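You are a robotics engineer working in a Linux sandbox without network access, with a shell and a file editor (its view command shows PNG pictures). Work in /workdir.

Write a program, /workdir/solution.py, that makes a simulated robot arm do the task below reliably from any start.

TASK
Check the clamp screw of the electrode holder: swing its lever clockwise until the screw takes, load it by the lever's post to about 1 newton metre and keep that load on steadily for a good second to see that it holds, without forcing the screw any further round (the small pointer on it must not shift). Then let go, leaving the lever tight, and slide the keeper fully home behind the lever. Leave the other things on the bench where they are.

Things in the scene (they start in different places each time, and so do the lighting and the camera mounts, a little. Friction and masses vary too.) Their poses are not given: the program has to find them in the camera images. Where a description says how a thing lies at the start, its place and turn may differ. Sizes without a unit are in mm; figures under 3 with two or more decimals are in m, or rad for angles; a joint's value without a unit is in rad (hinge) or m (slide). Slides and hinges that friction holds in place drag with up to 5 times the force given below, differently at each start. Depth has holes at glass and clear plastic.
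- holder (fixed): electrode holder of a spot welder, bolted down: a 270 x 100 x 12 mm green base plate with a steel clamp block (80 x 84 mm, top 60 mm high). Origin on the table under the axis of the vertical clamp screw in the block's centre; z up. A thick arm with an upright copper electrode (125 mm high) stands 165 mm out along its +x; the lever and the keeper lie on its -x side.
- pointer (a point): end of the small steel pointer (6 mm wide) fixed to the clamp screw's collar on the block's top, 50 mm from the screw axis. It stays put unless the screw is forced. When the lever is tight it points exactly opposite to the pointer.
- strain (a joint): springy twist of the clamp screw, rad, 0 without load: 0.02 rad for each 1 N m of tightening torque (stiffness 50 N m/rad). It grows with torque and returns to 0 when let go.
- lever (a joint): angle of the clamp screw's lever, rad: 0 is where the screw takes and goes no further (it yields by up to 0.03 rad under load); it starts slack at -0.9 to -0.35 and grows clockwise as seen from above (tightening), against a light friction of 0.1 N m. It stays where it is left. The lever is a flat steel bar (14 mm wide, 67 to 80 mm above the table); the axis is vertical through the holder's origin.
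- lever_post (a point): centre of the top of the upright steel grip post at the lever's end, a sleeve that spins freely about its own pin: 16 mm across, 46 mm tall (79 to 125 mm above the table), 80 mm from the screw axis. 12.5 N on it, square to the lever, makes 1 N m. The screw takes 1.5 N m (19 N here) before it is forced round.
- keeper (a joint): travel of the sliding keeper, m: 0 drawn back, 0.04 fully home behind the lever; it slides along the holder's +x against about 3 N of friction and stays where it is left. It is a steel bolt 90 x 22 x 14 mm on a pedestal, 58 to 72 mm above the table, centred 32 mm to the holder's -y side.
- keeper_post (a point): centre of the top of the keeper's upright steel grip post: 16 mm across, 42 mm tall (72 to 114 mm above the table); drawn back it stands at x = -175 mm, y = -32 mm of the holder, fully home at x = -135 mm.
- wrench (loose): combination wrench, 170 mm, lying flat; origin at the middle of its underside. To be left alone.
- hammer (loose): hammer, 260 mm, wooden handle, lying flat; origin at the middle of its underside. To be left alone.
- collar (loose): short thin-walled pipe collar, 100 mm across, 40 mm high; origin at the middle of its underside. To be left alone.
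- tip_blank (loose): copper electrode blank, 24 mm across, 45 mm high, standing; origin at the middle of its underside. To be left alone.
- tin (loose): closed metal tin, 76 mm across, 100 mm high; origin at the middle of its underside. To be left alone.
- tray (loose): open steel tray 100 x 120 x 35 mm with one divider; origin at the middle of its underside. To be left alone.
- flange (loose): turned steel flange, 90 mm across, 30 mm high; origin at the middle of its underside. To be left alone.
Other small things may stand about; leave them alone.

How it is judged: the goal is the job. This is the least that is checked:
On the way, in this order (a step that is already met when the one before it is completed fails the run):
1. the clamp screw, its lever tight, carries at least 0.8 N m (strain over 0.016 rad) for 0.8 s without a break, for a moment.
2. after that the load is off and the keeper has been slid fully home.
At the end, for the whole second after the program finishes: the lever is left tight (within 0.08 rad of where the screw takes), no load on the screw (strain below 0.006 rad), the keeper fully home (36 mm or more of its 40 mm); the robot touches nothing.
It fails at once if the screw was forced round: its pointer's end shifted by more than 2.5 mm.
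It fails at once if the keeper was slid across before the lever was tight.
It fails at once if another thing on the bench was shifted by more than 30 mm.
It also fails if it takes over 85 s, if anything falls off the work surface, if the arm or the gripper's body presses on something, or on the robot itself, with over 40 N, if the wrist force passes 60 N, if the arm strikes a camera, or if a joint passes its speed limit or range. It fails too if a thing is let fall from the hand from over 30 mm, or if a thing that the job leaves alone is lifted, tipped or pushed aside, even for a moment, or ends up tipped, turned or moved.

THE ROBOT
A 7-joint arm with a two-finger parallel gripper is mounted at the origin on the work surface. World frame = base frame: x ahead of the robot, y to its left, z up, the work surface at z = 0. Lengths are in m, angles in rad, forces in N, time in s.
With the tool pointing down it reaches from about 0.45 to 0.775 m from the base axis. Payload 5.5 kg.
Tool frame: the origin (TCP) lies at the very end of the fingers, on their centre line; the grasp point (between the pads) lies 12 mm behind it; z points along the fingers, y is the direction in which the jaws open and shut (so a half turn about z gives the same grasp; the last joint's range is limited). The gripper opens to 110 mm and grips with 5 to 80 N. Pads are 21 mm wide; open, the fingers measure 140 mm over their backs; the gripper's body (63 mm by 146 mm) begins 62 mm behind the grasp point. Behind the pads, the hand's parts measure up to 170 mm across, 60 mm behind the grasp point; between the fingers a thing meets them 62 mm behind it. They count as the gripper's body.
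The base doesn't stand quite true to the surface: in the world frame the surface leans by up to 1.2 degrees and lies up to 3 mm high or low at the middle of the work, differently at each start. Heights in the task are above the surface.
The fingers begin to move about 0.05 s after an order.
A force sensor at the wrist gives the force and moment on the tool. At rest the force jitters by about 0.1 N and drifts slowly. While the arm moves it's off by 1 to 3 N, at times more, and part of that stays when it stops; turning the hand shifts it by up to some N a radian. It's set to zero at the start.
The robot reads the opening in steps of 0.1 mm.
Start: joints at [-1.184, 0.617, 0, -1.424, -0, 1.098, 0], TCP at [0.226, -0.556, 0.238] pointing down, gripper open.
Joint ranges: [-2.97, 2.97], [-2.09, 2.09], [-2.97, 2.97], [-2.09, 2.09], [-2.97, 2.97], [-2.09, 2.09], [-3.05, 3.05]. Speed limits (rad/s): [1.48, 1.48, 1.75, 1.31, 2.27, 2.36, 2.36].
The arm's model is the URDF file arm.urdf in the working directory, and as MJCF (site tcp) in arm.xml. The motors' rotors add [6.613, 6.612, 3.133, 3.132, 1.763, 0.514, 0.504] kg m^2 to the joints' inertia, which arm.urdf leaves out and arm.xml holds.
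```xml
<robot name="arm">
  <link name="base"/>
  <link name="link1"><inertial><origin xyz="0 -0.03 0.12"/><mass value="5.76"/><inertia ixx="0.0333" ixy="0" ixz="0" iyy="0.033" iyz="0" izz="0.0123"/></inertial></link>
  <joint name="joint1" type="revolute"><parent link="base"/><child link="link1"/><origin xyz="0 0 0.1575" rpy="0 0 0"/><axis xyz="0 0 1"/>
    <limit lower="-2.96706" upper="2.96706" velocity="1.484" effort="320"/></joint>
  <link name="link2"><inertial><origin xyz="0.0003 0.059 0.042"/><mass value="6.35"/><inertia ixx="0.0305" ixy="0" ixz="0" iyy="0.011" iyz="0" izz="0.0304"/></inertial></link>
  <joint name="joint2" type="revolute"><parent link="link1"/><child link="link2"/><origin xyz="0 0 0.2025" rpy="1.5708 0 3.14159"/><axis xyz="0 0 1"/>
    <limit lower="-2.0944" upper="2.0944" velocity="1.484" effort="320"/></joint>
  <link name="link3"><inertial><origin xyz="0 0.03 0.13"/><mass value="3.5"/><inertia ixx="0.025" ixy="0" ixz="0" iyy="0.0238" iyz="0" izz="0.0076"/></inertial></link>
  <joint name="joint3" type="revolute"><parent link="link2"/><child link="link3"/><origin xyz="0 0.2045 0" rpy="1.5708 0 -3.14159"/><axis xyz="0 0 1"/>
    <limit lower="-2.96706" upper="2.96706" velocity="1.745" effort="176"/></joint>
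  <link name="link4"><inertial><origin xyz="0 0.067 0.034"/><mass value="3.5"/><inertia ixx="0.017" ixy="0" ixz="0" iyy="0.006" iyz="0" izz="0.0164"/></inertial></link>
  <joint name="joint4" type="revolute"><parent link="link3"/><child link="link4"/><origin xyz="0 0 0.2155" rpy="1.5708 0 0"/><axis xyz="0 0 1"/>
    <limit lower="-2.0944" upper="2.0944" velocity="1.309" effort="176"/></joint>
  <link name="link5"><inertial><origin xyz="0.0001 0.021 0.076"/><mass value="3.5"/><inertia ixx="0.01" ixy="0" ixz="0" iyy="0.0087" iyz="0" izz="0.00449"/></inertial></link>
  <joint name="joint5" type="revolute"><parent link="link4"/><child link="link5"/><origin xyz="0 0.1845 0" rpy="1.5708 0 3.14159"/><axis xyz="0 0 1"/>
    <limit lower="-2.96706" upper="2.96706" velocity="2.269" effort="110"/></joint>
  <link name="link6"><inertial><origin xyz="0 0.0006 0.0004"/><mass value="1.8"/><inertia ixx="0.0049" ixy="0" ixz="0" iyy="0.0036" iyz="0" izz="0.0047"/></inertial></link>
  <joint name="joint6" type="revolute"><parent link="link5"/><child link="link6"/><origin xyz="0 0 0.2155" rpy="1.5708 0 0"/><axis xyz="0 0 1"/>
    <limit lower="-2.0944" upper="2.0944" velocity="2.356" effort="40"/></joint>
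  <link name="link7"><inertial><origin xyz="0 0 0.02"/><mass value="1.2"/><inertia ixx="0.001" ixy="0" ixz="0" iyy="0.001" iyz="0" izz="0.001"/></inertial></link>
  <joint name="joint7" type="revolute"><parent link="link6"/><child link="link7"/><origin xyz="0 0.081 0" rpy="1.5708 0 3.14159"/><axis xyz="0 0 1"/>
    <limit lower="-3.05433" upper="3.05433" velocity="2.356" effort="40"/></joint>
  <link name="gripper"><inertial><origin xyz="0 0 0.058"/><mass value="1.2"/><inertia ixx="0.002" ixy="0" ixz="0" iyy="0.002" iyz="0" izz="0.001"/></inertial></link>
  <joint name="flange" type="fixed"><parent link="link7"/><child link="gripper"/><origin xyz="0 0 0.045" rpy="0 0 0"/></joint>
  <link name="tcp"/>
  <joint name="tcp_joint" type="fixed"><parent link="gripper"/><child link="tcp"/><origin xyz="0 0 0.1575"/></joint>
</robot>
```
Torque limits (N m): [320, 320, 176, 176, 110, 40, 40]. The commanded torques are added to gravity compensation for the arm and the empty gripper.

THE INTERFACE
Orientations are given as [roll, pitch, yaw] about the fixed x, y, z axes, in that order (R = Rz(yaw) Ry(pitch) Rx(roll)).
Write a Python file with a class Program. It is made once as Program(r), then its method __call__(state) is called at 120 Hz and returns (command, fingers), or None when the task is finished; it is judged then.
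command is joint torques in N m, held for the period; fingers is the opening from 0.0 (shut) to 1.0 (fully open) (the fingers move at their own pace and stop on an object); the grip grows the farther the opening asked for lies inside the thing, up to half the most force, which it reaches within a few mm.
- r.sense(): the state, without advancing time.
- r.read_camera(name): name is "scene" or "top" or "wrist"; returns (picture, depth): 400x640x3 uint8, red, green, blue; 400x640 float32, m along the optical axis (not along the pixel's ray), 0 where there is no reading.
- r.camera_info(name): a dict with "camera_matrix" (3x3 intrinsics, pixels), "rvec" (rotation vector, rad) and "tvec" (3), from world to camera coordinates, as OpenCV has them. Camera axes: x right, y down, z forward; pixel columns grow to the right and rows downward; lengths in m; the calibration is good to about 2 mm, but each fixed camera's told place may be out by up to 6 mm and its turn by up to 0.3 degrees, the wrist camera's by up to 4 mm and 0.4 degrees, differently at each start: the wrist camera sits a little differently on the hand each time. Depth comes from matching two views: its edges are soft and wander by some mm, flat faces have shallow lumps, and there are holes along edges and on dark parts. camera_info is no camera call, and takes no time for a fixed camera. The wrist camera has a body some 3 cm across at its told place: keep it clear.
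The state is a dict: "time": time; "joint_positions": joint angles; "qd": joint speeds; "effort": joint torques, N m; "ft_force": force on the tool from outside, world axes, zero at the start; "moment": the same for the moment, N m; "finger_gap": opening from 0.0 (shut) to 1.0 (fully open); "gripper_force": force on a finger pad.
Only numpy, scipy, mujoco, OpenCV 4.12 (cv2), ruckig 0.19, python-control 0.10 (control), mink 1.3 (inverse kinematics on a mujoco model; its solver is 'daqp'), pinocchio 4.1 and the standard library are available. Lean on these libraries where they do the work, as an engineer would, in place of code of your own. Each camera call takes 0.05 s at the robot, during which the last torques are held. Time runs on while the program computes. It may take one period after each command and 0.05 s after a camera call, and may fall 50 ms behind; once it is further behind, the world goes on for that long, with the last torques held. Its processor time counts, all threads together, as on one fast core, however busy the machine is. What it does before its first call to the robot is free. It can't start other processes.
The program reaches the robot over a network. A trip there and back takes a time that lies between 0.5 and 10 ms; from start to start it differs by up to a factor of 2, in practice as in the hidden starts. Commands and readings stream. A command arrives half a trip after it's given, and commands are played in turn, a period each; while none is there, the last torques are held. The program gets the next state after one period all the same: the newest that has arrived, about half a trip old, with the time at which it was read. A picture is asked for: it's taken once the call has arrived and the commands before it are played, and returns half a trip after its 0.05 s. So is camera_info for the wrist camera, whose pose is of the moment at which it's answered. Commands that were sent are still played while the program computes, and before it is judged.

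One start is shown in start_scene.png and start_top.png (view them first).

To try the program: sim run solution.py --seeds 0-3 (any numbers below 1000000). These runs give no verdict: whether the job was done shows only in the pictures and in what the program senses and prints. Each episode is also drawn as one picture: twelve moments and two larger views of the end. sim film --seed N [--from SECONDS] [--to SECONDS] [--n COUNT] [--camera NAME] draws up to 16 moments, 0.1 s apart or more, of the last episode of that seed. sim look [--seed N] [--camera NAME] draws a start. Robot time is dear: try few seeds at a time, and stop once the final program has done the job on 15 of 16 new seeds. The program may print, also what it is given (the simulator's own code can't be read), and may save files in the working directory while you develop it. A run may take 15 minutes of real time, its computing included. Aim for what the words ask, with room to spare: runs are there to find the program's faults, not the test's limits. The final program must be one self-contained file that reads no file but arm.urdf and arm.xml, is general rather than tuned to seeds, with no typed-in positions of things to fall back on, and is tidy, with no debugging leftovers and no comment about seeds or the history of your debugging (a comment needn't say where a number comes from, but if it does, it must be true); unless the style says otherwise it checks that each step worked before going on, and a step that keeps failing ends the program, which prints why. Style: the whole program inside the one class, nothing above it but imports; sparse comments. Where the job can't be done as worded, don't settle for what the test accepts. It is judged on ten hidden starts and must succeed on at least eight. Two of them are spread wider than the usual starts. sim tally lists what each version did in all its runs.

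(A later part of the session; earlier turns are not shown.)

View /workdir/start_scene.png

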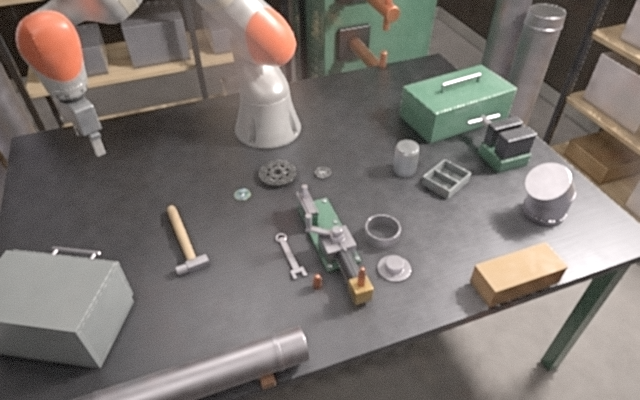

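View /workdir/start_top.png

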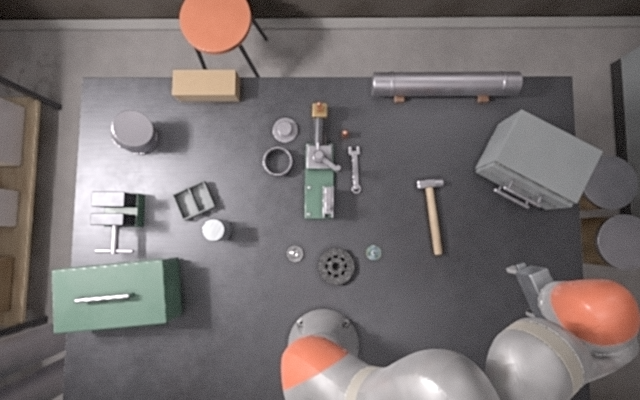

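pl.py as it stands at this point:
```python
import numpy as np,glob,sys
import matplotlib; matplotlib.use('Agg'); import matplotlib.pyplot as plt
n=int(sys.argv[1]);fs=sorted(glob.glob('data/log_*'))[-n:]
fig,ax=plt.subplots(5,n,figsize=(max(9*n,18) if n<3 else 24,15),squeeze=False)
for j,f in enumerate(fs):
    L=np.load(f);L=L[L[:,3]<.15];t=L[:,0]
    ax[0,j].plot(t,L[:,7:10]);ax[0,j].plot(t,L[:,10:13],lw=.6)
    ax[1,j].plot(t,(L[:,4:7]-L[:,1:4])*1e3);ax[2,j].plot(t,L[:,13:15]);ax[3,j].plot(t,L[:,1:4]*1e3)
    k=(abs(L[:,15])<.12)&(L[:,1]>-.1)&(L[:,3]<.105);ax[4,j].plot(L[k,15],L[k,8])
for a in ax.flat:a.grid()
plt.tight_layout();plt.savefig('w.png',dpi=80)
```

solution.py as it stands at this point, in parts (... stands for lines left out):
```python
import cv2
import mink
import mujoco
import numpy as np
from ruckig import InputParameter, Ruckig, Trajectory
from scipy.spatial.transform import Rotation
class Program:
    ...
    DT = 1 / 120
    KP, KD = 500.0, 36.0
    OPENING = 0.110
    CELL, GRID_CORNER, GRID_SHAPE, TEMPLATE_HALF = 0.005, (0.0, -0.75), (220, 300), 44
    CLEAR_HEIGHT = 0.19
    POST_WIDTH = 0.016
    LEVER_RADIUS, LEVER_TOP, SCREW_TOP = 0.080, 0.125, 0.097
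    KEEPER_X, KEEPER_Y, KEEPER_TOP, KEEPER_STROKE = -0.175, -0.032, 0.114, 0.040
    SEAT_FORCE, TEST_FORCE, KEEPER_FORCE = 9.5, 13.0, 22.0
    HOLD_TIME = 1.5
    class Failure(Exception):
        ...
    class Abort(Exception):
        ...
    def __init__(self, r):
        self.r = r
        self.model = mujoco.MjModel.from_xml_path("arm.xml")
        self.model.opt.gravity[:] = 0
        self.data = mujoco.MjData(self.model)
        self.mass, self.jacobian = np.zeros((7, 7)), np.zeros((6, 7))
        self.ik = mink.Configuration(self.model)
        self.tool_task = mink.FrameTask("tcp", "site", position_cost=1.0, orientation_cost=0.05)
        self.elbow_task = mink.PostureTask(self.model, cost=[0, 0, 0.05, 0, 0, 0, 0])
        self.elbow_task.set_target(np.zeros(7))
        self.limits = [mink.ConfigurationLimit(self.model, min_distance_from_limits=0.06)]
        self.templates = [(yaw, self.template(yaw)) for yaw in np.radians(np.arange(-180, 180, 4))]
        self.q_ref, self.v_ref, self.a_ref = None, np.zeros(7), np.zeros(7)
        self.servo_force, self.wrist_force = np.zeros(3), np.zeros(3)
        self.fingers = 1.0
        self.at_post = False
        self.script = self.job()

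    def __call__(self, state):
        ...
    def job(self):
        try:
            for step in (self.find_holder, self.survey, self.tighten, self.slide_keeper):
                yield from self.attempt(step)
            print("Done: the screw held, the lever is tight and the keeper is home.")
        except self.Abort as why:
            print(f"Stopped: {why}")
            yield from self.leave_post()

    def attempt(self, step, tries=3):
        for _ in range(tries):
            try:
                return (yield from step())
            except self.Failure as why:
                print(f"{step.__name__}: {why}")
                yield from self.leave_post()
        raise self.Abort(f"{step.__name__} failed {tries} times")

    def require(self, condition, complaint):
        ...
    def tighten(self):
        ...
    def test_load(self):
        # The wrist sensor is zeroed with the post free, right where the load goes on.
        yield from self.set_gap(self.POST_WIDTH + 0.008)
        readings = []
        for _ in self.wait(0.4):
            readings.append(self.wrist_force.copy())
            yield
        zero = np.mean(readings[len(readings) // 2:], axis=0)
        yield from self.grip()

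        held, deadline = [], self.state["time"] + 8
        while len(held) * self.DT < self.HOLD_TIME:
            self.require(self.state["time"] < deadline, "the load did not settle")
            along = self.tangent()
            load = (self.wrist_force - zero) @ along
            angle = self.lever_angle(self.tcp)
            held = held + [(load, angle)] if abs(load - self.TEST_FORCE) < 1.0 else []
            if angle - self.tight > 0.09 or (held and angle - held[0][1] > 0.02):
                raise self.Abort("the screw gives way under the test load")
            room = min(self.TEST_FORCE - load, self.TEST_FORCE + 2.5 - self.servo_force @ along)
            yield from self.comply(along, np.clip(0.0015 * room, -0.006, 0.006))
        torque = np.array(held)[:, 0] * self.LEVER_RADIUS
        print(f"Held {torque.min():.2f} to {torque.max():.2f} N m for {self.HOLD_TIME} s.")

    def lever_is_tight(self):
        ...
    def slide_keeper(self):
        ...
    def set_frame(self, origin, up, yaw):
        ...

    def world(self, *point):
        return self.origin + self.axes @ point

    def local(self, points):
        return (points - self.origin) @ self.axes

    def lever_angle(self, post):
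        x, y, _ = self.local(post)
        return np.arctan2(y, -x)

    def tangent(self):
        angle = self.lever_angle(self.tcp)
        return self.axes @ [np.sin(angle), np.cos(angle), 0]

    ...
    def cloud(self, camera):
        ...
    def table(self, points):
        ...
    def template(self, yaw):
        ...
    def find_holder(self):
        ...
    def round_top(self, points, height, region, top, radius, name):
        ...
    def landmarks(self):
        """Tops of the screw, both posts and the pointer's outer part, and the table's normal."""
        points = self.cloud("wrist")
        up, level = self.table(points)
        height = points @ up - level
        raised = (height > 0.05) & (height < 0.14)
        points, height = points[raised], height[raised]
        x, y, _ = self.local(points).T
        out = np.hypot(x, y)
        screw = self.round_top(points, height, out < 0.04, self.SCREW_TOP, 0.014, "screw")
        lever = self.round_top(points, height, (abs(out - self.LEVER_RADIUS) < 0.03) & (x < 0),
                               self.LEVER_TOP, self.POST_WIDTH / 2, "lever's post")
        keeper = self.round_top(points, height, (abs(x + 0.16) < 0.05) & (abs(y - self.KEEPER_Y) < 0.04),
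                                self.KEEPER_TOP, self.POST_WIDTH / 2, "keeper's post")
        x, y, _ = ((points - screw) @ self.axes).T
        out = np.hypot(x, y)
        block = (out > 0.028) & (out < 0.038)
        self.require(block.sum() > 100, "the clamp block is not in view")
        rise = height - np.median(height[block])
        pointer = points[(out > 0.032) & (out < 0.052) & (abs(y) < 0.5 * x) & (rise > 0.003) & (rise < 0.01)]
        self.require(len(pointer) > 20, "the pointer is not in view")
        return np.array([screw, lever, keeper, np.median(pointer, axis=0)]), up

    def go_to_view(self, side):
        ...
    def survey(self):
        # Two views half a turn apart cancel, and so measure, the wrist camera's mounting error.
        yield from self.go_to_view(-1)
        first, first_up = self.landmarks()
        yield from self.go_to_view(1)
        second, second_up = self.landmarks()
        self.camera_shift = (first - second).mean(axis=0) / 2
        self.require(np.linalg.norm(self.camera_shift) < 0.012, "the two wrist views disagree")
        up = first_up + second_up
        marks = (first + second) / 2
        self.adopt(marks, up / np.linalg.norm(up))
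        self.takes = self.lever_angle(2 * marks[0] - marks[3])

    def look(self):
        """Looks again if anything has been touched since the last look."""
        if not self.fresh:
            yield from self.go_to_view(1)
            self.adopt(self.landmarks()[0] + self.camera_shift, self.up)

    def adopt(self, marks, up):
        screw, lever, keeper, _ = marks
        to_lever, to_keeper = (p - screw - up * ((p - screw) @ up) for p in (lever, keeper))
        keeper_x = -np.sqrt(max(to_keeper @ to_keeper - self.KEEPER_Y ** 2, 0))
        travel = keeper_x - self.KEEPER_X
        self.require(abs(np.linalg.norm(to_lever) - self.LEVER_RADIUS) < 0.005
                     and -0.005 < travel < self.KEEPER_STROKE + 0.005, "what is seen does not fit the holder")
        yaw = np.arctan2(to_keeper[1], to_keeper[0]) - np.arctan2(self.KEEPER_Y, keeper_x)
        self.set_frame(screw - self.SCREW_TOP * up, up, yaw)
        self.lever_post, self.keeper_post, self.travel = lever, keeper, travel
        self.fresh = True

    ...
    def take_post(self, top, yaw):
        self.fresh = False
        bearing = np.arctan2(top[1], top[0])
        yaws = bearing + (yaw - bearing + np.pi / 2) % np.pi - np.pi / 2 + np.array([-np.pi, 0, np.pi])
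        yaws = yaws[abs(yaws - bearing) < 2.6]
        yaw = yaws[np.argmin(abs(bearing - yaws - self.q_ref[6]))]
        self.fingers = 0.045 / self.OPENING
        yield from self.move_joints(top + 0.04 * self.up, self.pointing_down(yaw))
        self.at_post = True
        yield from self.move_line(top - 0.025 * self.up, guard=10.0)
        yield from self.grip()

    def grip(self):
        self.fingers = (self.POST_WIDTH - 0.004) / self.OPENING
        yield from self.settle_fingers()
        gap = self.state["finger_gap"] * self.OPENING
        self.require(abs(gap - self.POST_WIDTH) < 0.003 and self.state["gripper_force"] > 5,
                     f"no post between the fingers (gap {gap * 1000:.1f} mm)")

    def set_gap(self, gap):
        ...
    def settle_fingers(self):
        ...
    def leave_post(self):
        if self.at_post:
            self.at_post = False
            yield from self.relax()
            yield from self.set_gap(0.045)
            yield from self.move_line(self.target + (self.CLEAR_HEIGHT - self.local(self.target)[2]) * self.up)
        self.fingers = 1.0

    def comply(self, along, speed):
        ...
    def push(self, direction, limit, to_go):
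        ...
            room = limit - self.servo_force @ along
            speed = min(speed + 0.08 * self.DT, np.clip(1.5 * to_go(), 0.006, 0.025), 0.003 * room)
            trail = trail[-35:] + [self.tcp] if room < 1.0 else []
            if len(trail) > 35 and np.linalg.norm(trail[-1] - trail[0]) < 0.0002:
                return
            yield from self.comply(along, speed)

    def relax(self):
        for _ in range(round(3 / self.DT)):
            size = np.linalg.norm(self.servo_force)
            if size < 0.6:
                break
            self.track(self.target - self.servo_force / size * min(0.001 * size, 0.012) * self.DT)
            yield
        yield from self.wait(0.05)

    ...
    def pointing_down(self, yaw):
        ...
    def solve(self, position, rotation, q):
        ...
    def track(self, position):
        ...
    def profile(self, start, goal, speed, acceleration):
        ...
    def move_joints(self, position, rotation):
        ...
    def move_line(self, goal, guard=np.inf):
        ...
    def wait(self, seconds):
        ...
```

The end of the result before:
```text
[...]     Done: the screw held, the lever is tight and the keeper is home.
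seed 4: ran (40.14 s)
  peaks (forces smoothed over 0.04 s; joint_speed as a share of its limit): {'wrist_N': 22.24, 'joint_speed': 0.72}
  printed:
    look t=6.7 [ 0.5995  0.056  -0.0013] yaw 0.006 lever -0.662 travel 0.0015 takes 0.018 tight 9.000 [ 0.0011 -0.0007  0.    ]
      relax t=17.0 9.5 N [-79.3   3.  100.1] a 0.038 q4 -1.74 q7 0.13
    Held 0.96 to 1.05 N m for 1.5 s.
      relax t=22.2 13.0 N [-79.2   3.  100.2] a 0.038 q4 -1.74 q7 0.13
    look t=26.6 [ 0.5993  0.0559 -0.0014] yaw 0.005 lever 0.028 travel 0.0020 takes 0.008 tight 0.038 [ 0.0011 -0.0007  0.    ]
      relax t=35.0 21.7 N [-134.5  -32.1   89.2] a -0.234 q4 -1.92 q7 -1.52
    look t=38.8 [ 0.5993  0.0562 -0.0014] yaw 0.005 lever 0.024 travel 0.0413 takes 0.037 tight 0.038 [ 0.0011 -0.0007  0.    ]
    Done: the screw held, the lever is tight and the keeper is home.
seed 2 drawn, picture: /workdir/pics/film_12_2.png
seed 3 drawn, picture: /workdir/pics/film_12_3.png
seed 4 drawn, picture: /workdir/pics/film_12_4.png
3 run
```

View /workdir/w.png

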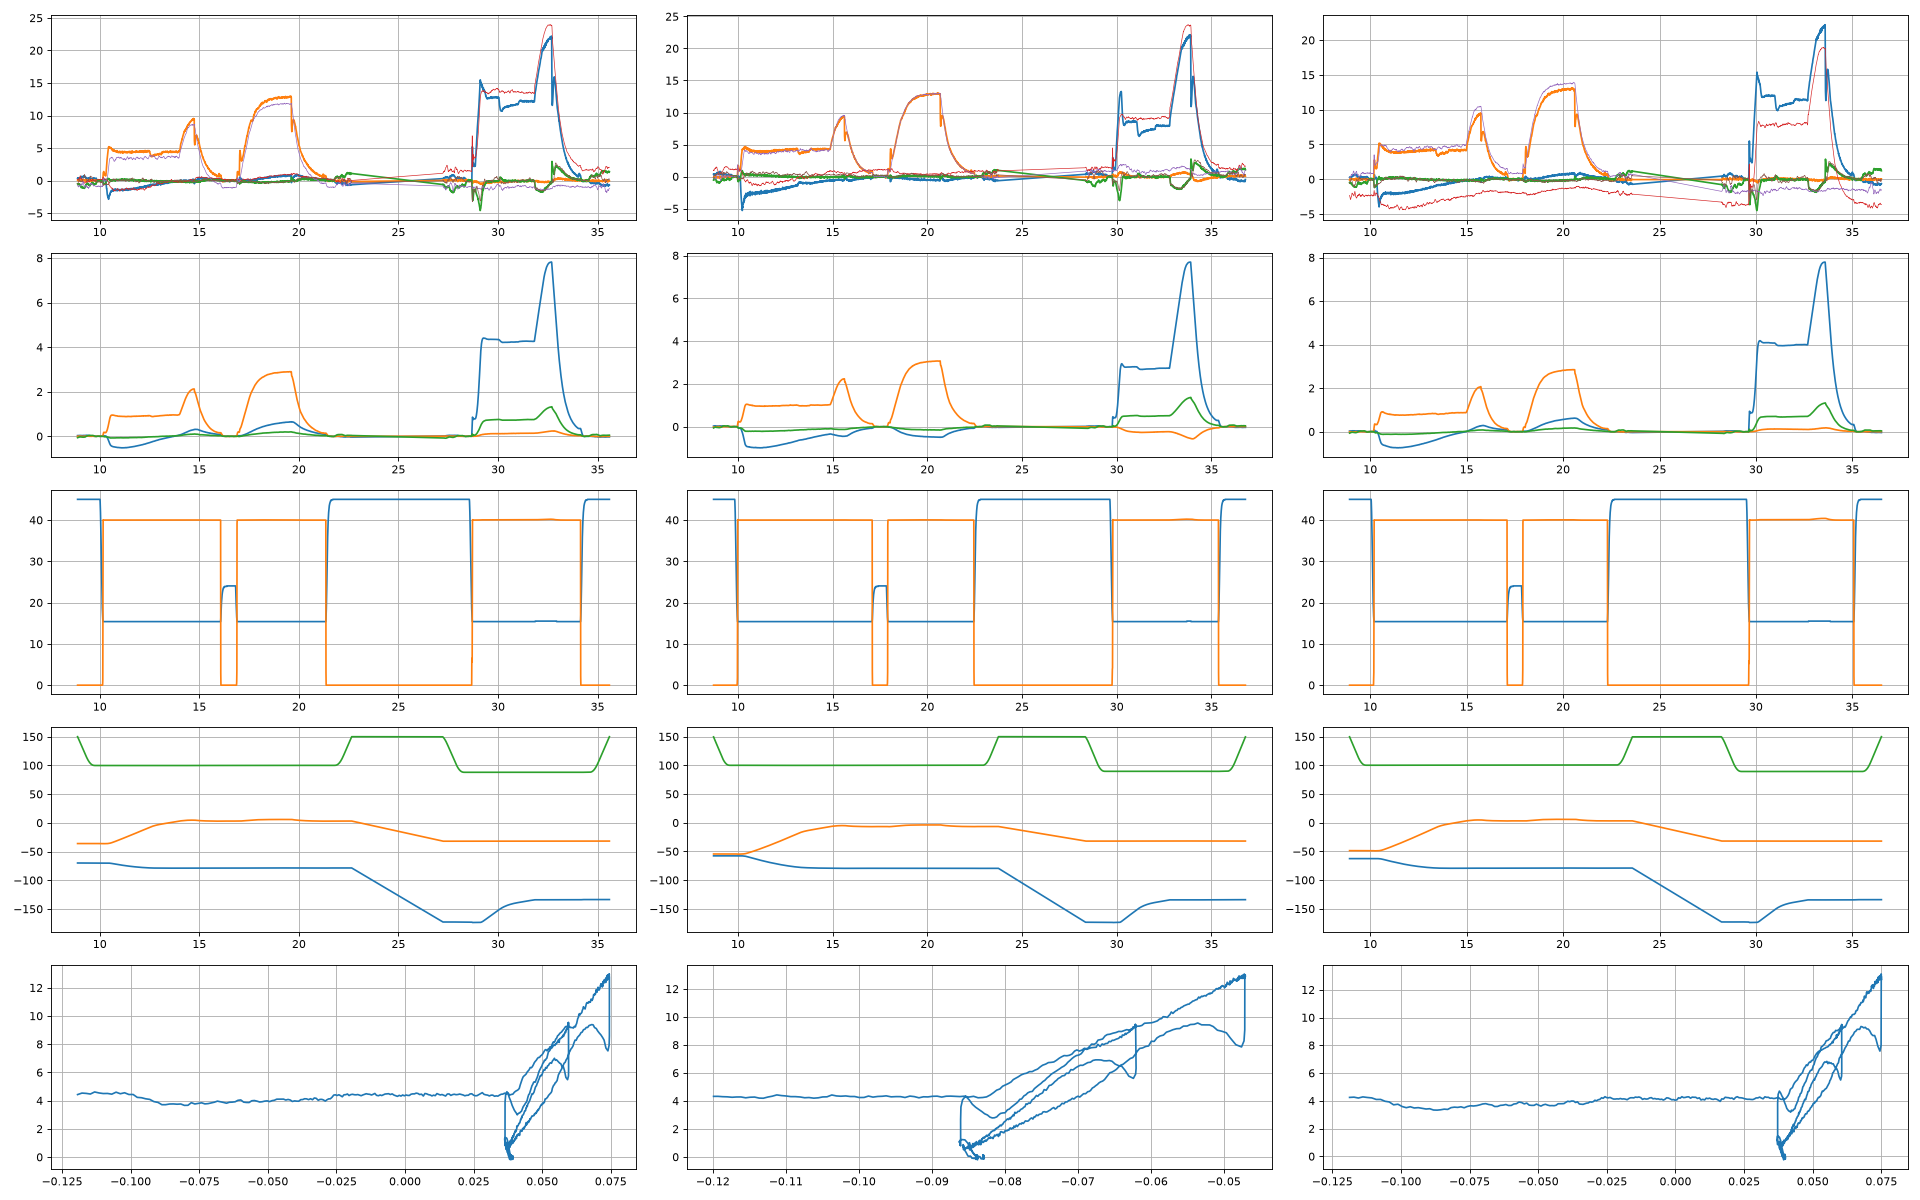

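```bash
cd /workdir; sed -i 's/rise > 0.003)/rise > 0.0025)/' solution.py; cat solution.py wrap.txt | sed 's/min_distance_from_limits=0.06/min_distance_from_limits=0.19/' > dev_reach.py; cat >> dev_reach.py <<'E'
    def grip(s):
        try:
            yield from Base.grip(s)
        finally:
            print('  grip gap %.1f tilt %.1f deg' % (s.state['finger_gap']*110, np.degrees(np.arccos(-s.data.site_xmat[0][8]))), s.q_ref.round(2))
E
sim run dev_reach.py --seeds 4; python3 pl.py 1
```

View /workdir/w.png

```text
seed 4: ran (40.44 s)
  peaks (forces smoothed over 0.04 s; joint_speed as a share of its limit): {'wrist_N': 22.24, 'joint_speed': 0.72}
  printed:
    look t=6.7 [ 0.5995  0.056  -0.0013] yaw 0.006 lever -0.662 travel 0.0015 takes 0.018 tight 9.000 [ 0.001  -0.0006  0.    ]
      grip gap 15.4 tilt 0.7 deg [ 0.02  0.71 -0.   -1.7  -0.    0.75  0.03]
      relax t=17.0 9.5 N [-79.3   3.  100.1] a 0.038 q4 -1.74 q7 0.13
      grip gap 15.4 tilt 0.7 deg [ 0.11  0.69 -0.   -1.74 -0.    0.73  0.13]
    Held 0.96 to 1.05 N m for 1.5 s.
      relax t=22.2 13.0 N [-79.2   3.  100.2] a 0.038 q4 -1.74 q7 0.13
    look t=26.6 [ 0.5992  0.0559 -0.0015] yaw 0.005 lever 0.028 travel 0.0020 takes 0.008 tight 0.038 [ 0.001  -0.0006  0.    ]
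      grip gap 18.2 tilt 9.6 deg [ 0.06  0.63 -0.   -1.9  -0.    0.77 -1.52]
      relax t=35.3 22.1 N [-134.6  -31.9   90.5] a -0.233 q4 -1.90 q7 -1.52
    look t=39.1 [ 0.5996  0.0559 -0.0014] yaw 0.004 lever 0.029 travel 0.0409 takes 0.011 tight 0.038 [ 0.001  -0.0006  0.    ]
    Done: the screw held, the lever is tight and the keeper is home.
seed 4 drawn, picture: /workdir/pics/film_13_4.png
1 run
```

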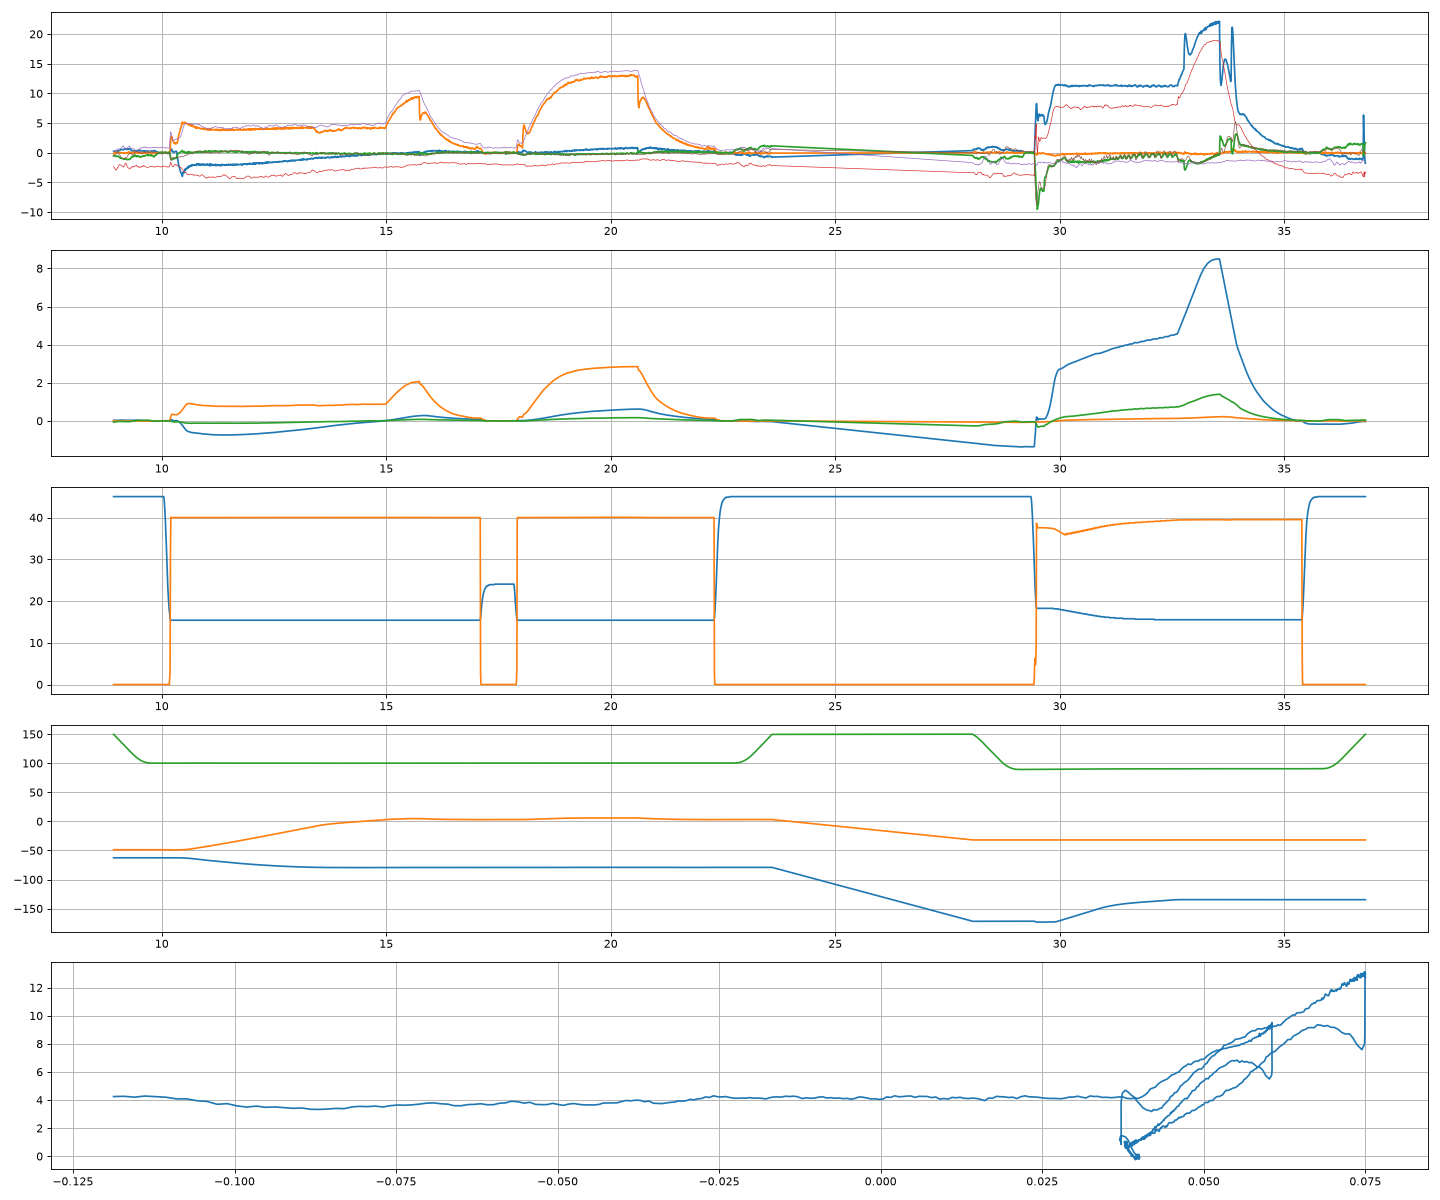

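```bash
cd /workdir; python3 - <<'E'
s=open('solution.py').read()
def rep(a,b):
    global s
    assert s.count(a)==1,a
    s=s.replace(a,b)
rep("guard=10.0","guard=14.0")
rep("abs(gap - self.POST_WIDTH) < 0.003","abs(gap - self.POST_WIDTH) < 0.004")
rep("        self.at_post = False\n        self.script","        self.at_post, self.fresh = False, False\n        self.script")
rep('''        print(f"Held {torque.min():.2f} to {torque.max():.2f} N m for {self.HOLD_TIME} s.")
''','''        print(f"Held {torque.min():.2f} to {torque.max():.2f} N m for {self.HOLD_TIME} s.")
''')
rep('''        yield from self.leave_post()
        yield from self.look()
        self.require(self.lever_is_tight(), "the lever did not stay tight")''','''        print(f"Unloaded, the lever rests {turned:+.3f} rad from where it rested before the test.")
        yield from self.leave_post()
        yield from self.look()
        self.require(self.lever_is_tight(), "the lever did not stay tight")''')
rep('''            print("Done: the screw held, the lever is tight and the keeper is home.")''','''            print(f"Done: the lever is seen {self.lever_angle(self.lever_post) - self.takes:+.3f} rad from tight "
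                  f"and the keeper {self.travel * 1000:.0f} mm in.")''')
rep('''    def lever_angle(self, post):
''','''    def lever_angle(self, post):
        """Clockwise from the holder's -x."""
''')
rep('''        self.takes = self.lever_angle''','''        # The screw takes where the lever lies opposite the pointer.
        self.takes = self.lever_angle''')
rep("    def relax(self):\n",'''    def relax(self):
        """Gives way until the hand exerts no force."""
''')
rep('''    def adopt(self, marks, up):
''','''    def adopt(self, marks, up):
        """Checks the landmarks against the holder's sizes and takes its pose from them."""
''')
open('solution.py','w').write(s)
E
sim run solution.py --seeds 100-105
```

```text
seed 100: ran (40.19 s)
  peaks (forces smoothed over 0.04 s; joint_speed as a share of its limit): {'wrist_N': 22.24, 'joint_speed': 0.72}
  printed:
    Held 0.96 to 1.03 N m for 1.5 s.
    Unloaded, the lever rests +0.002 rad from where it rested before the test.
    Done: the lever is seen +0.015 rad from tight and the keeper 41 mm in.
seed 101: ran (38.72 s)
  peaks (forces smoothed over 0.04 s; joint_speed as a share of its limit): {'wrist_N': 22.25, 'joint_speed': 0.72}
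  printed:
    Held 0.96 to 1.04 N m for 1.5 s.
    Unloaded, the lever rests +0.001 rad from where it rested before the test.
    Done: the lever is seen +0.001 rad from tight and the keeper 41 mm in.
seed 102: ran (40.36 s)
  peaks (forces smoothed over 0.04 s; joint_speed as a share of its limit): {'wrist_N': 22.26, 'joint_speed': 0.72}
  printed:
    Held 0.97 to 1.04 N m for 1.5 s.
    Unloaded, the lever rests +0.001 rad from where it rested before the test.
    Done: the lever is seen +0.006 rad from tight and the keeper 42 mm in.
seed 103: ran (40.53 s)
  peaks (forces smoothed over 0.04 s; joint_speed as a share of its limit): {'wrist_N': 22.21, 'joint_speed': 0.72}
  printed:
    Held 0.96 to 1.04 N m for 1.5 s.
    Unloaded, the lever rests +0.001 rad from where it rested before the test.
    Done: the lever is seen +0.007 rad from tight and the keeper 42 mm in.
seed 104: ran (40.04 s)
  peaks (forces smoothed over 0.04 s; joint_speed as a share of its limit): {'wrist_N': 22.27, 'joint_speed': 0.72}
  printed:
    Held 0.96 to 1.04 N m for 1.5 s.
    Unloaded, the lever rests +0.003 rad from where it rested before the test.
    Done: the lever is seen +0.006 rad from tight and the keeper 42 mm in.
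seed 105: ran (41.98 s)
  peaks (forces smoothed over 0.04 s; joint_speed as a share of its limit): {'wrist_N': 22.24, 'joint_speed': 0.72}
  printed:
    Held 0.96 to 1.04 N m for 1.5 s.
    Unloaded, the lever rests +0.003 rad from where it rested before the test.
    Done: the lever is seen +0.008 rad from tight and the keeper 42 mm in.
seed 100 drawn, picture: /workdir/pics/film_19_100.png
seed 101 drawn, picture: /workdir/pics/film_19_101.png
seed 102 drawn, picture: /workdir/pics/film_19_102.png
seed 103 drawn, picture: /workdir/pics/film_19_103.png
seed 104 drawn, picture: /workdir/pics/film_19_104.png
seed 105 drawn, picture: /workdir/pics/film_19_105.png
6 run
```

```bash
cd /workdir; sim run solution.py --seeds 106-115
```

View /workdir/pics/film_19_105.png

```text
seed 106: ran (40.89 s)
  peaks (forces smoothed over 0.04 s; joint_speed as a share of its limit): {'wrist_N': 22.3, 'joint_speed': 0.72}
  printed:
    Held 0.96 to 1.04 N m for 1.5 s.
    Unloaded, the lever rests +0.001 rad from where it rested before the test.
    Done: the lever is seen +0.021 rad from tight and the keeper 42 mm in.
seed 107: ran (40.34 s)
  peaks (forces smoothed over 0.04 s; joint_speed as a share of its limit): {'wrist_N': 22.24, 'joint_speed': 0.72}
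  printed:
    Held 0.96 to 1.05 N m for 1.5 s.
    Unloaded, the lever rests +0.001 rad from where it rested before the test.
    Done: the lever is seen +0.014 rad from tight and the keeper 42 mm in.
seed 108: ran (41.46 s)
  peaks (forces smoothed over 0.04 s; joint_speed as a share of its limit): {'wrist_N': 22.29, 'joint_speed': 0.72}
  printed:
    Held 0.96 to 1.04 N m for 1.5 s.
    Unloaded, the lever rests +0.002 rad from where it rested before the test.
    Done: the lever is seen +0.012 rad from tight and the keeper 42 mm in.
seed 109: ran (41.43 s)
  peaks (forces smoothed over 0.04 s; joint_speed as a share of its limit): {'wrist_N': 22.29, 'joint_speed': 0.72}
  printed:
    Held 0.97 to 1.04 N m for 1.5 s.
    Unloaded, the lever rests +0.001 rad from where it rested before the test.
    Done: the lever is seen +0.021 rad from tight and the keeper 41 mm in.
seed 110: ran (39.42 s)
  peaks (forces smoothed over 0.04 s; joint_speed as a share of its limit): {'wrist_N': 22.25, 'joint_speed': 0.72}
  printed:
    Held 0.96 to 1.04 N m for 1.5 s.
    Unloaded, the lever rests +0.001 rad from where it rested before the test.
    Done: the lever is seen +0.012 rad from tight and the keeper 42 mm in.
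seed 111: ran (40.62 s)
  peaks (forces smoothed over 0.04 s; joint_speed as a share of its limit): {'wrist_N': 22.25, 'joint_speed': 0.72}
  printed:
    Held 0.96 to 1.05 N m for 1.5 s.
    Unloaded, the lever rests +0.001 rad from where it rested before the test.
    Done: the lever is seen +0.000 rad from tight and the keeper 41 mm in.
seed 112: ran (39.98 s)
  peaks (forces smoothed over 0.04 s; joint_speed as a share of its limit): {'wrist_N': 22.29, 'joint_speed': 0.72}
  printed:
    Held 0.96 to 1.04 N m for 1.5 s.
    Unloaded, the lever rests +0.000 rad from where it rested before the test.
    Done: the lever is seen +0.003 rad from tight and the keeper 42 mm in.
seed 113: ran (38.3 s)
  peaks (forces smoothed over 0.04 s; joint_speed as a share of its limit): {'wrist_N': 22.23, 'joint_speed': 0.72}
  printed:
    Held 0.96 to 1.04 N m for 1.5 s.
    Unloaded, the lever rests +0.004 rad from where it rested before the test.
    Done: the lever is seen +0.015 rad from tight and the keeper 43 mm in.
seed 114: ran (39.66 s)
  peaks (forces smoothed over 0.04 s; joint_speed as a share of its limit): {'wrist_N': 22.36, 'joint_speed': 0.72}
  printed:
    Held 0.96 to 1.04 N m for 1.5 s.
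    Unloaded, the lever rests +0.000 rad from where it rested before the test.
    Done: the lever is seen +0.019 rad from tight and the keeper 42 mm in.
seed 115: ran (42.07 s)
  peaks (forces smoothed over 0.04 s; joint_speed as a share of its limit): {'wrist_N': 22.31, 'joint_speed': 0.72}
  printed:
    Held 0.96 to 1.04 N m for 1.5 s.
    Unloaded, the lever rests +0.002 rad from where it rested before the test.
    Done: the lever is seen +0.014 rad from tight and the keeper 42 mm in.
seed 106 drawn, picture: /workdir/pics/film_29_106.png
seed 107 drawn, picture: /workdir/pics/film_29_107.png
seed 108 drawn, picture: /workdir/pics/film_29_108.png
seed 109 drawn, picture: /workdir/pics/film_29_109.png
seed 110 drawn, picture: /workdir/pics/film_29_110.png
seed 111 drawn, picture: /workdir/pics/film_29_111.png
seed 112 drawn, picture: /workdir/pics/film_29_112.png
seed 113 drawn, picture: /workdir/pics/film_29_113.png
seed 114 drawn, picture: /workdir/pics/film_29_114.png
seed 115 drawn, picture: /workdir/pics/film_29_115.png
10 run
```

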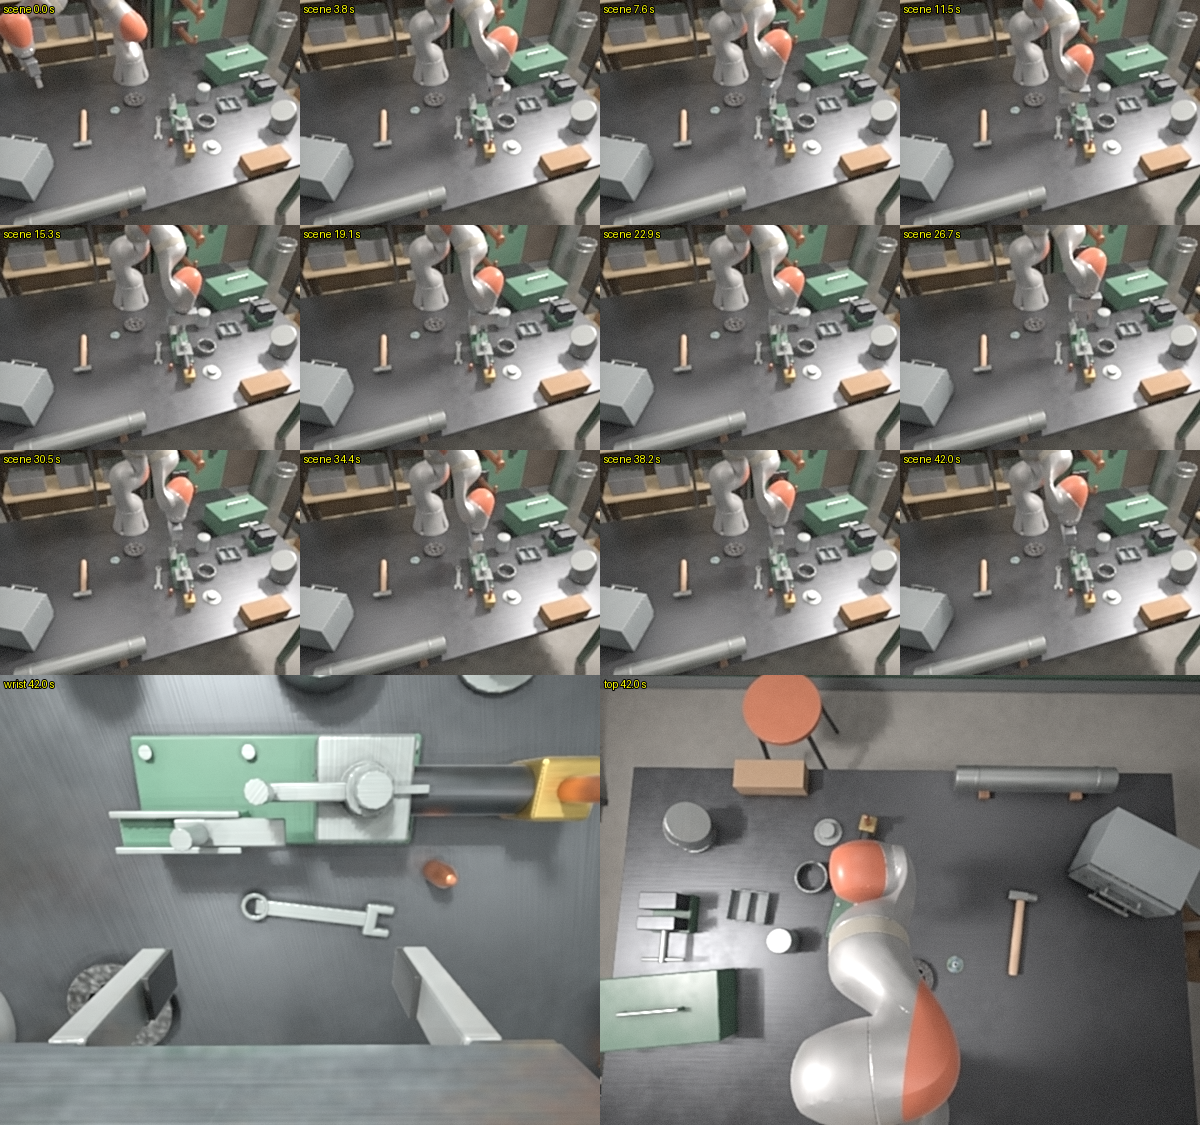

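```bash
cd /workdir; python3 - <<'E'
import cv2,glob,numpy as np
ims=[cv2.resize(cv2.imread(glob.glob(f'pics/film_*_{s}.png')[0])[675:1000,:600],(480,260)) for s in range(100,116)]
cv2.imwrite('v.png',np.vstack([np.hstack(ims[i:i+4]) for i in range(0,16,4)]))
E
sim tally; sed -n 1,150p solution.py
```

View /workdir/v.png

```text
version 1, probe0.py: 2 runs, on seeds 1-2; peak wrist force 0 N, highest fall 0 mm, largest shift of a thing to be left alone 0 mm
version 2, probe1.py: 3 runs, on seeds 1-3; peak wrist force 0 N, highest fall 0 mm, largest shift of a thing to be left alone 0 mm
version 3, probe1.py: 3 runs, on seeds 1-3; peak wrist force 2 N, highest fall 0 mm, largest shift of a thing to be left alone 0 mm
version 4, dev.py: 1 runs, on seeds 1; peak wrist force 22 N, highest fall 0 mm, largest shift of a thing to be left alone 0 mm
version 5, dev.py: 3 runs, on seeds 2-4; peak wrist force 22 N, highest fall 0 mm, largest shift of a thing to be left alone 0 mm
version 6, dev_reach.py: 1 runs, on seeds 4; peak wrist force 22 N, highest fall 0 mm, largest shift of a thing to be left alone 0 mm
version 7, solution.py as it stands: 16 runs, on seeds 100-115; peak wrist force 22 N, highest fall 0 mm, largest shift of a thing to be left alone 0 mm
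import cv2
import mink
import mujoco
import numpy as np
from ruckig import InputParameter, Ruckig, Trajectory
from scipy.spatial.transform import Rotation


class Program:
    """Tightens and load-tests the clamp screw, then slides the keeper home.

    The steps are generators that yield once per control period.
    """

    DT = 1 / 120
    KP, KD = 500.0, 36.0
    OPENING = 0.110
    CELL, GRID_CORNER, GRID_SHAPE, TEMPLATE_HALF = 0.005, (0.0, -0.75), (220, 300), 44
    CLEAR_HEIGHT = 0.19

    POST_WIDTH = 0.016
    LEVER_RADIUS, LEVER_TOP, SCREW_TOP = 0.080, 0.125, 0.097
    KEEPER_X, KEEPER_Y, KEEPER_TOP, KEEPER_STROKE = -0.175, -0.032, 0.114, 0.040

    SEAT_FORCE, TEST_FORCE, KEEPER_FORCE = 9.5, 13.0, 22.0
    HOLD_TIME = 1.5

    class Failure(Exception):
        """A step did not work and may be tried again."""

    class Abort(Exception):
        """The job cannot go on."""

    def __init__(self, r):
        self.r = r
        self.model = mujoco.MjModel.from_xml_path("arm.xml")
        self.model.opt.gravity[:] = 0
        self.data = mujoco.MjData(self.model)
        self.mass, self.jacobian = np.zeros((7, 7)), np.zeros((6, 7))
        self.ik = mink.Configuration(self.model)
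        self.tool_task = mink.FrameTask("tcp", "site", position_cost=1.0, orientation_cost=0.05)
        self.elbow_task = mink.PostureTask(self.model, cost=[0, 0, 0.05, 0, 0, 0, 0])
        self.elbow_task.set_target(np.zeros(7))
        self.limits = [mink.ConfigurationLimit(self.model, min_distance_from_limits=0.06)]
        self.templates = [(yaw, self.template(yaw)) for yaw in np.radians(np.arange(-180, 180, 4))]
        self.q_ref, self.v_ref, self.a_ref = None, np.zeros(7), np.zeros(7)
        self.servo_force, self.wrist_force = np.zeros(3), np.zeros(3)
        self.fingers = 1.0
        self.at_post, self.fresh = False, False
        self.script = self.job()

    def __call__(self, state):
        self.state = state
        self.data.qpos[:], self.data.qvel[:] = state["joint_positions"], state["qd"]
        mujoco.mj_forward(self.model, self.data)
        mujoco.mj_fullM(self.model, self.data, self.mass)
        mujoco.mj_jacSite(self.model, self.data, self.jacobian[:3], self.jacobian[3:], 0)
        self.tcp = self.data.site_xpos[0].copy()
        if self.q_ref is None:
            self.q_ref = self.data.qpos.copy()
        try:
            next(self.script)
        except StopIteration:
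            return None
        feedback = self.mass @ (self.KP * (self.q_ref - self.data.qpos) + self.KD * (self.v_ref - self.data.qvel))
        # Two measures of the force the tool exerts: the servo's has no offset, the wrist's is more direct.
        wrench = np.linalg.lstsq(self.jacobian.T, feedback, rcond=None)[0]
        self.servo_force += 0.25 * (wrench[:3] - self.servo_force)
        self.wrist_force += 0.25 * (-np.asarray(state["ft_force"]) - self.wrist_force)
        return feedback + self.mass @ self.a_ref + self.data.qfrc_bias, self.fingers

    # The job

    def job(self):
        try:
            for step in (self.find_holder, self.survey, self.tighten, self.slide_keeper):
                yield from self.attempt(step)
            print(f"Done: the lever is seen {self.lever_angle(self.lever_post) - self.takes:+.3f} rad from tight "
                  f"and the keeper {self.travel * 1000:.0f} mm in.")
        except self.Abort as why:
            print(f"Stopped: {why}")
            yield from self.leave_post()

    def attempt(self, step, tries=3):
        for _ in range(tries):
            try:
                return (yield from step())
            except self.Failure as why:
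                print(f"{step.__name__}: {why}")
                yield from self.leave_post()
        raise self.Abort(f"{step.__name__} failed {tries} times")

    def require(self, condition, complaint):
        if not condition:
            raise self.Failure(complaint)

    def tighten(self):
        yield from self.look()
        yield from self.take_post(self.lever_post, self.yaw - self.takes)
        yield from self.push(self.tangent, self.SEAT_FORCE,
                             lambda: (self.takes - self.lever_angle(self.tcp)) * self.LEVER_RADIUS)
        yield from self.relax()
        self.tight = self.lever_angle(self.tcp)
        self.require(abs(self.tight - self.takes) < 0.1,
                     f"the lever stopped {self.tight - self.takes:.2f} rad from where the pointer says")
        yield from self.test_load()
        yield from self.relax()
        turned = self.lever_angle(self.tcp) - self.tight
        if turned > 0.04:
            raise self.Abort(f"the screw went {turned:.3f} rad further round under the test load")
        print(f"Unloaded, the lever rests {turned:+.3f} rad from where it rested before the test.")
        yield from self.leave_post()
        yield from self.look()
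        self.require(self.lever_is_tight(), "the lever did not stay tight")

    def test_load(self):
        # The wrist sensor is zeroed with the post free, right where the load goes on.
        yield from self.set_gap(self.POST_WIDTH + 0.008)
        readings = []
        for _ in self.wait(0.4):
            readings.append(self.wrist_force.copy())
            yield
        zero = np.mean(readings[len(readings) // 2:], axis=0)
        yield from self.grip()

        held, deadline = [], self.state["time"] + 8
        while len(held) * self.DT < self.HOLD_TIME:
            self.require(self.state["time"] < deadline, "the load did not settle")
            along = self.tangent()
            load = (self.wrist_force - zero) @ along
            angle = self.lever_angle(self.tcp)
            held = held + [(load, angle)] if abs(load - self.TEST_FORCE) < 1.0 else []
            if angle - self.tight > 0.09 or (held and angle - held[0][1] > 0.02):
                raise self.Abort("the screw gives way under the test load")
            room = min(self.TEST_FORCE - load, self.TEST_FORCE + 2.5 - self.servo_force @ along)
            yield from self.comply(along, np.clip(0.0015 * room, -0.006, 0.006))
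        torque = np.array(held)[:, 0] * self.LEVER_RADIUS
        print(f"Held {torque.min():.2f} to {torque.max():.2f} N m for {self.HOLD_TIME} s.")

    def lever_is_tight(self):
        return self.lever_angle(self.lever_post) > self.tight - 0.05

    def slide_keeper(self):
        yield from self.look()
        if not self.lever_is_tight():
            raise self.Abort("the lever is no longer tight")
        yield from self.take_post(self.keeper_post, self.yaw + np.pi / 2)
        home = self.world(self.KEEPER_X + self.KEEPER_STROKE, self.KEEPER_Y, 0)
        along = self.axes[:, 0]
        yield from self.push(lambda: along, self.KEEPER_FORCE, lambda: (home - self.tcp) @ along)
```

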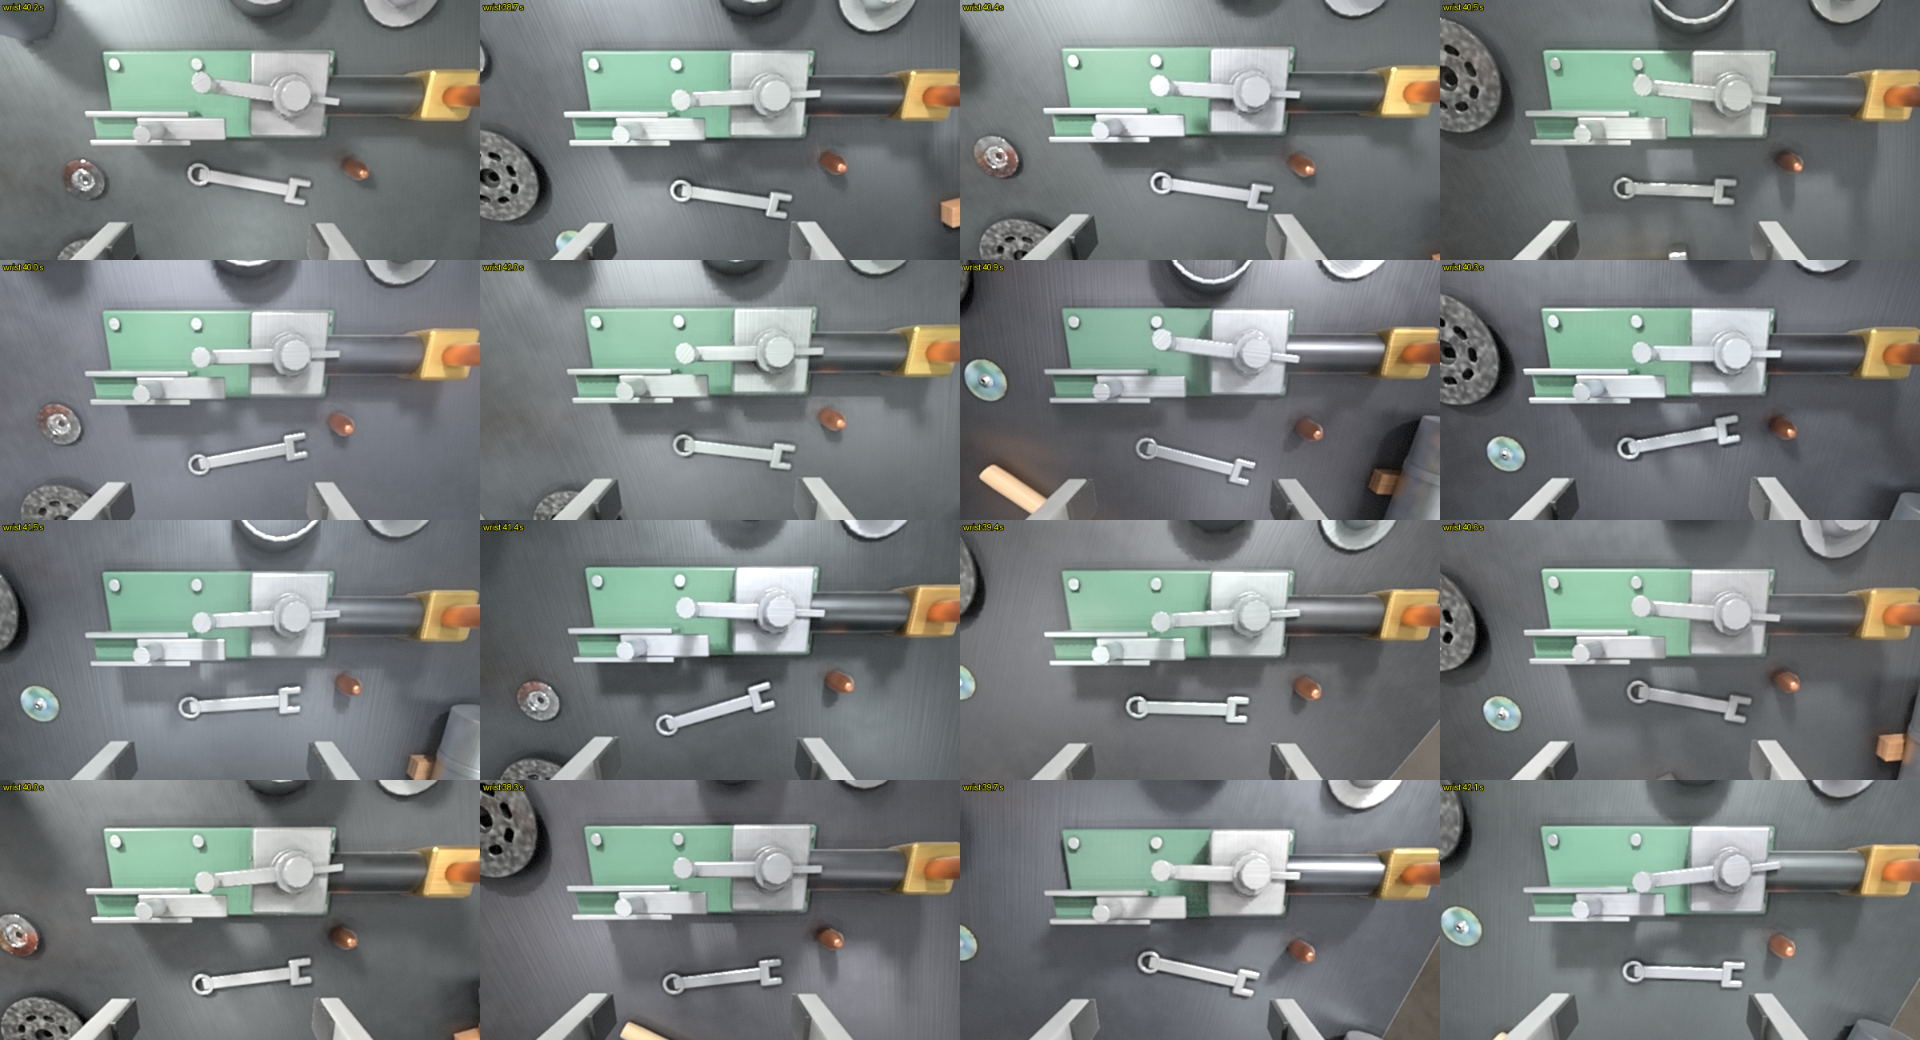

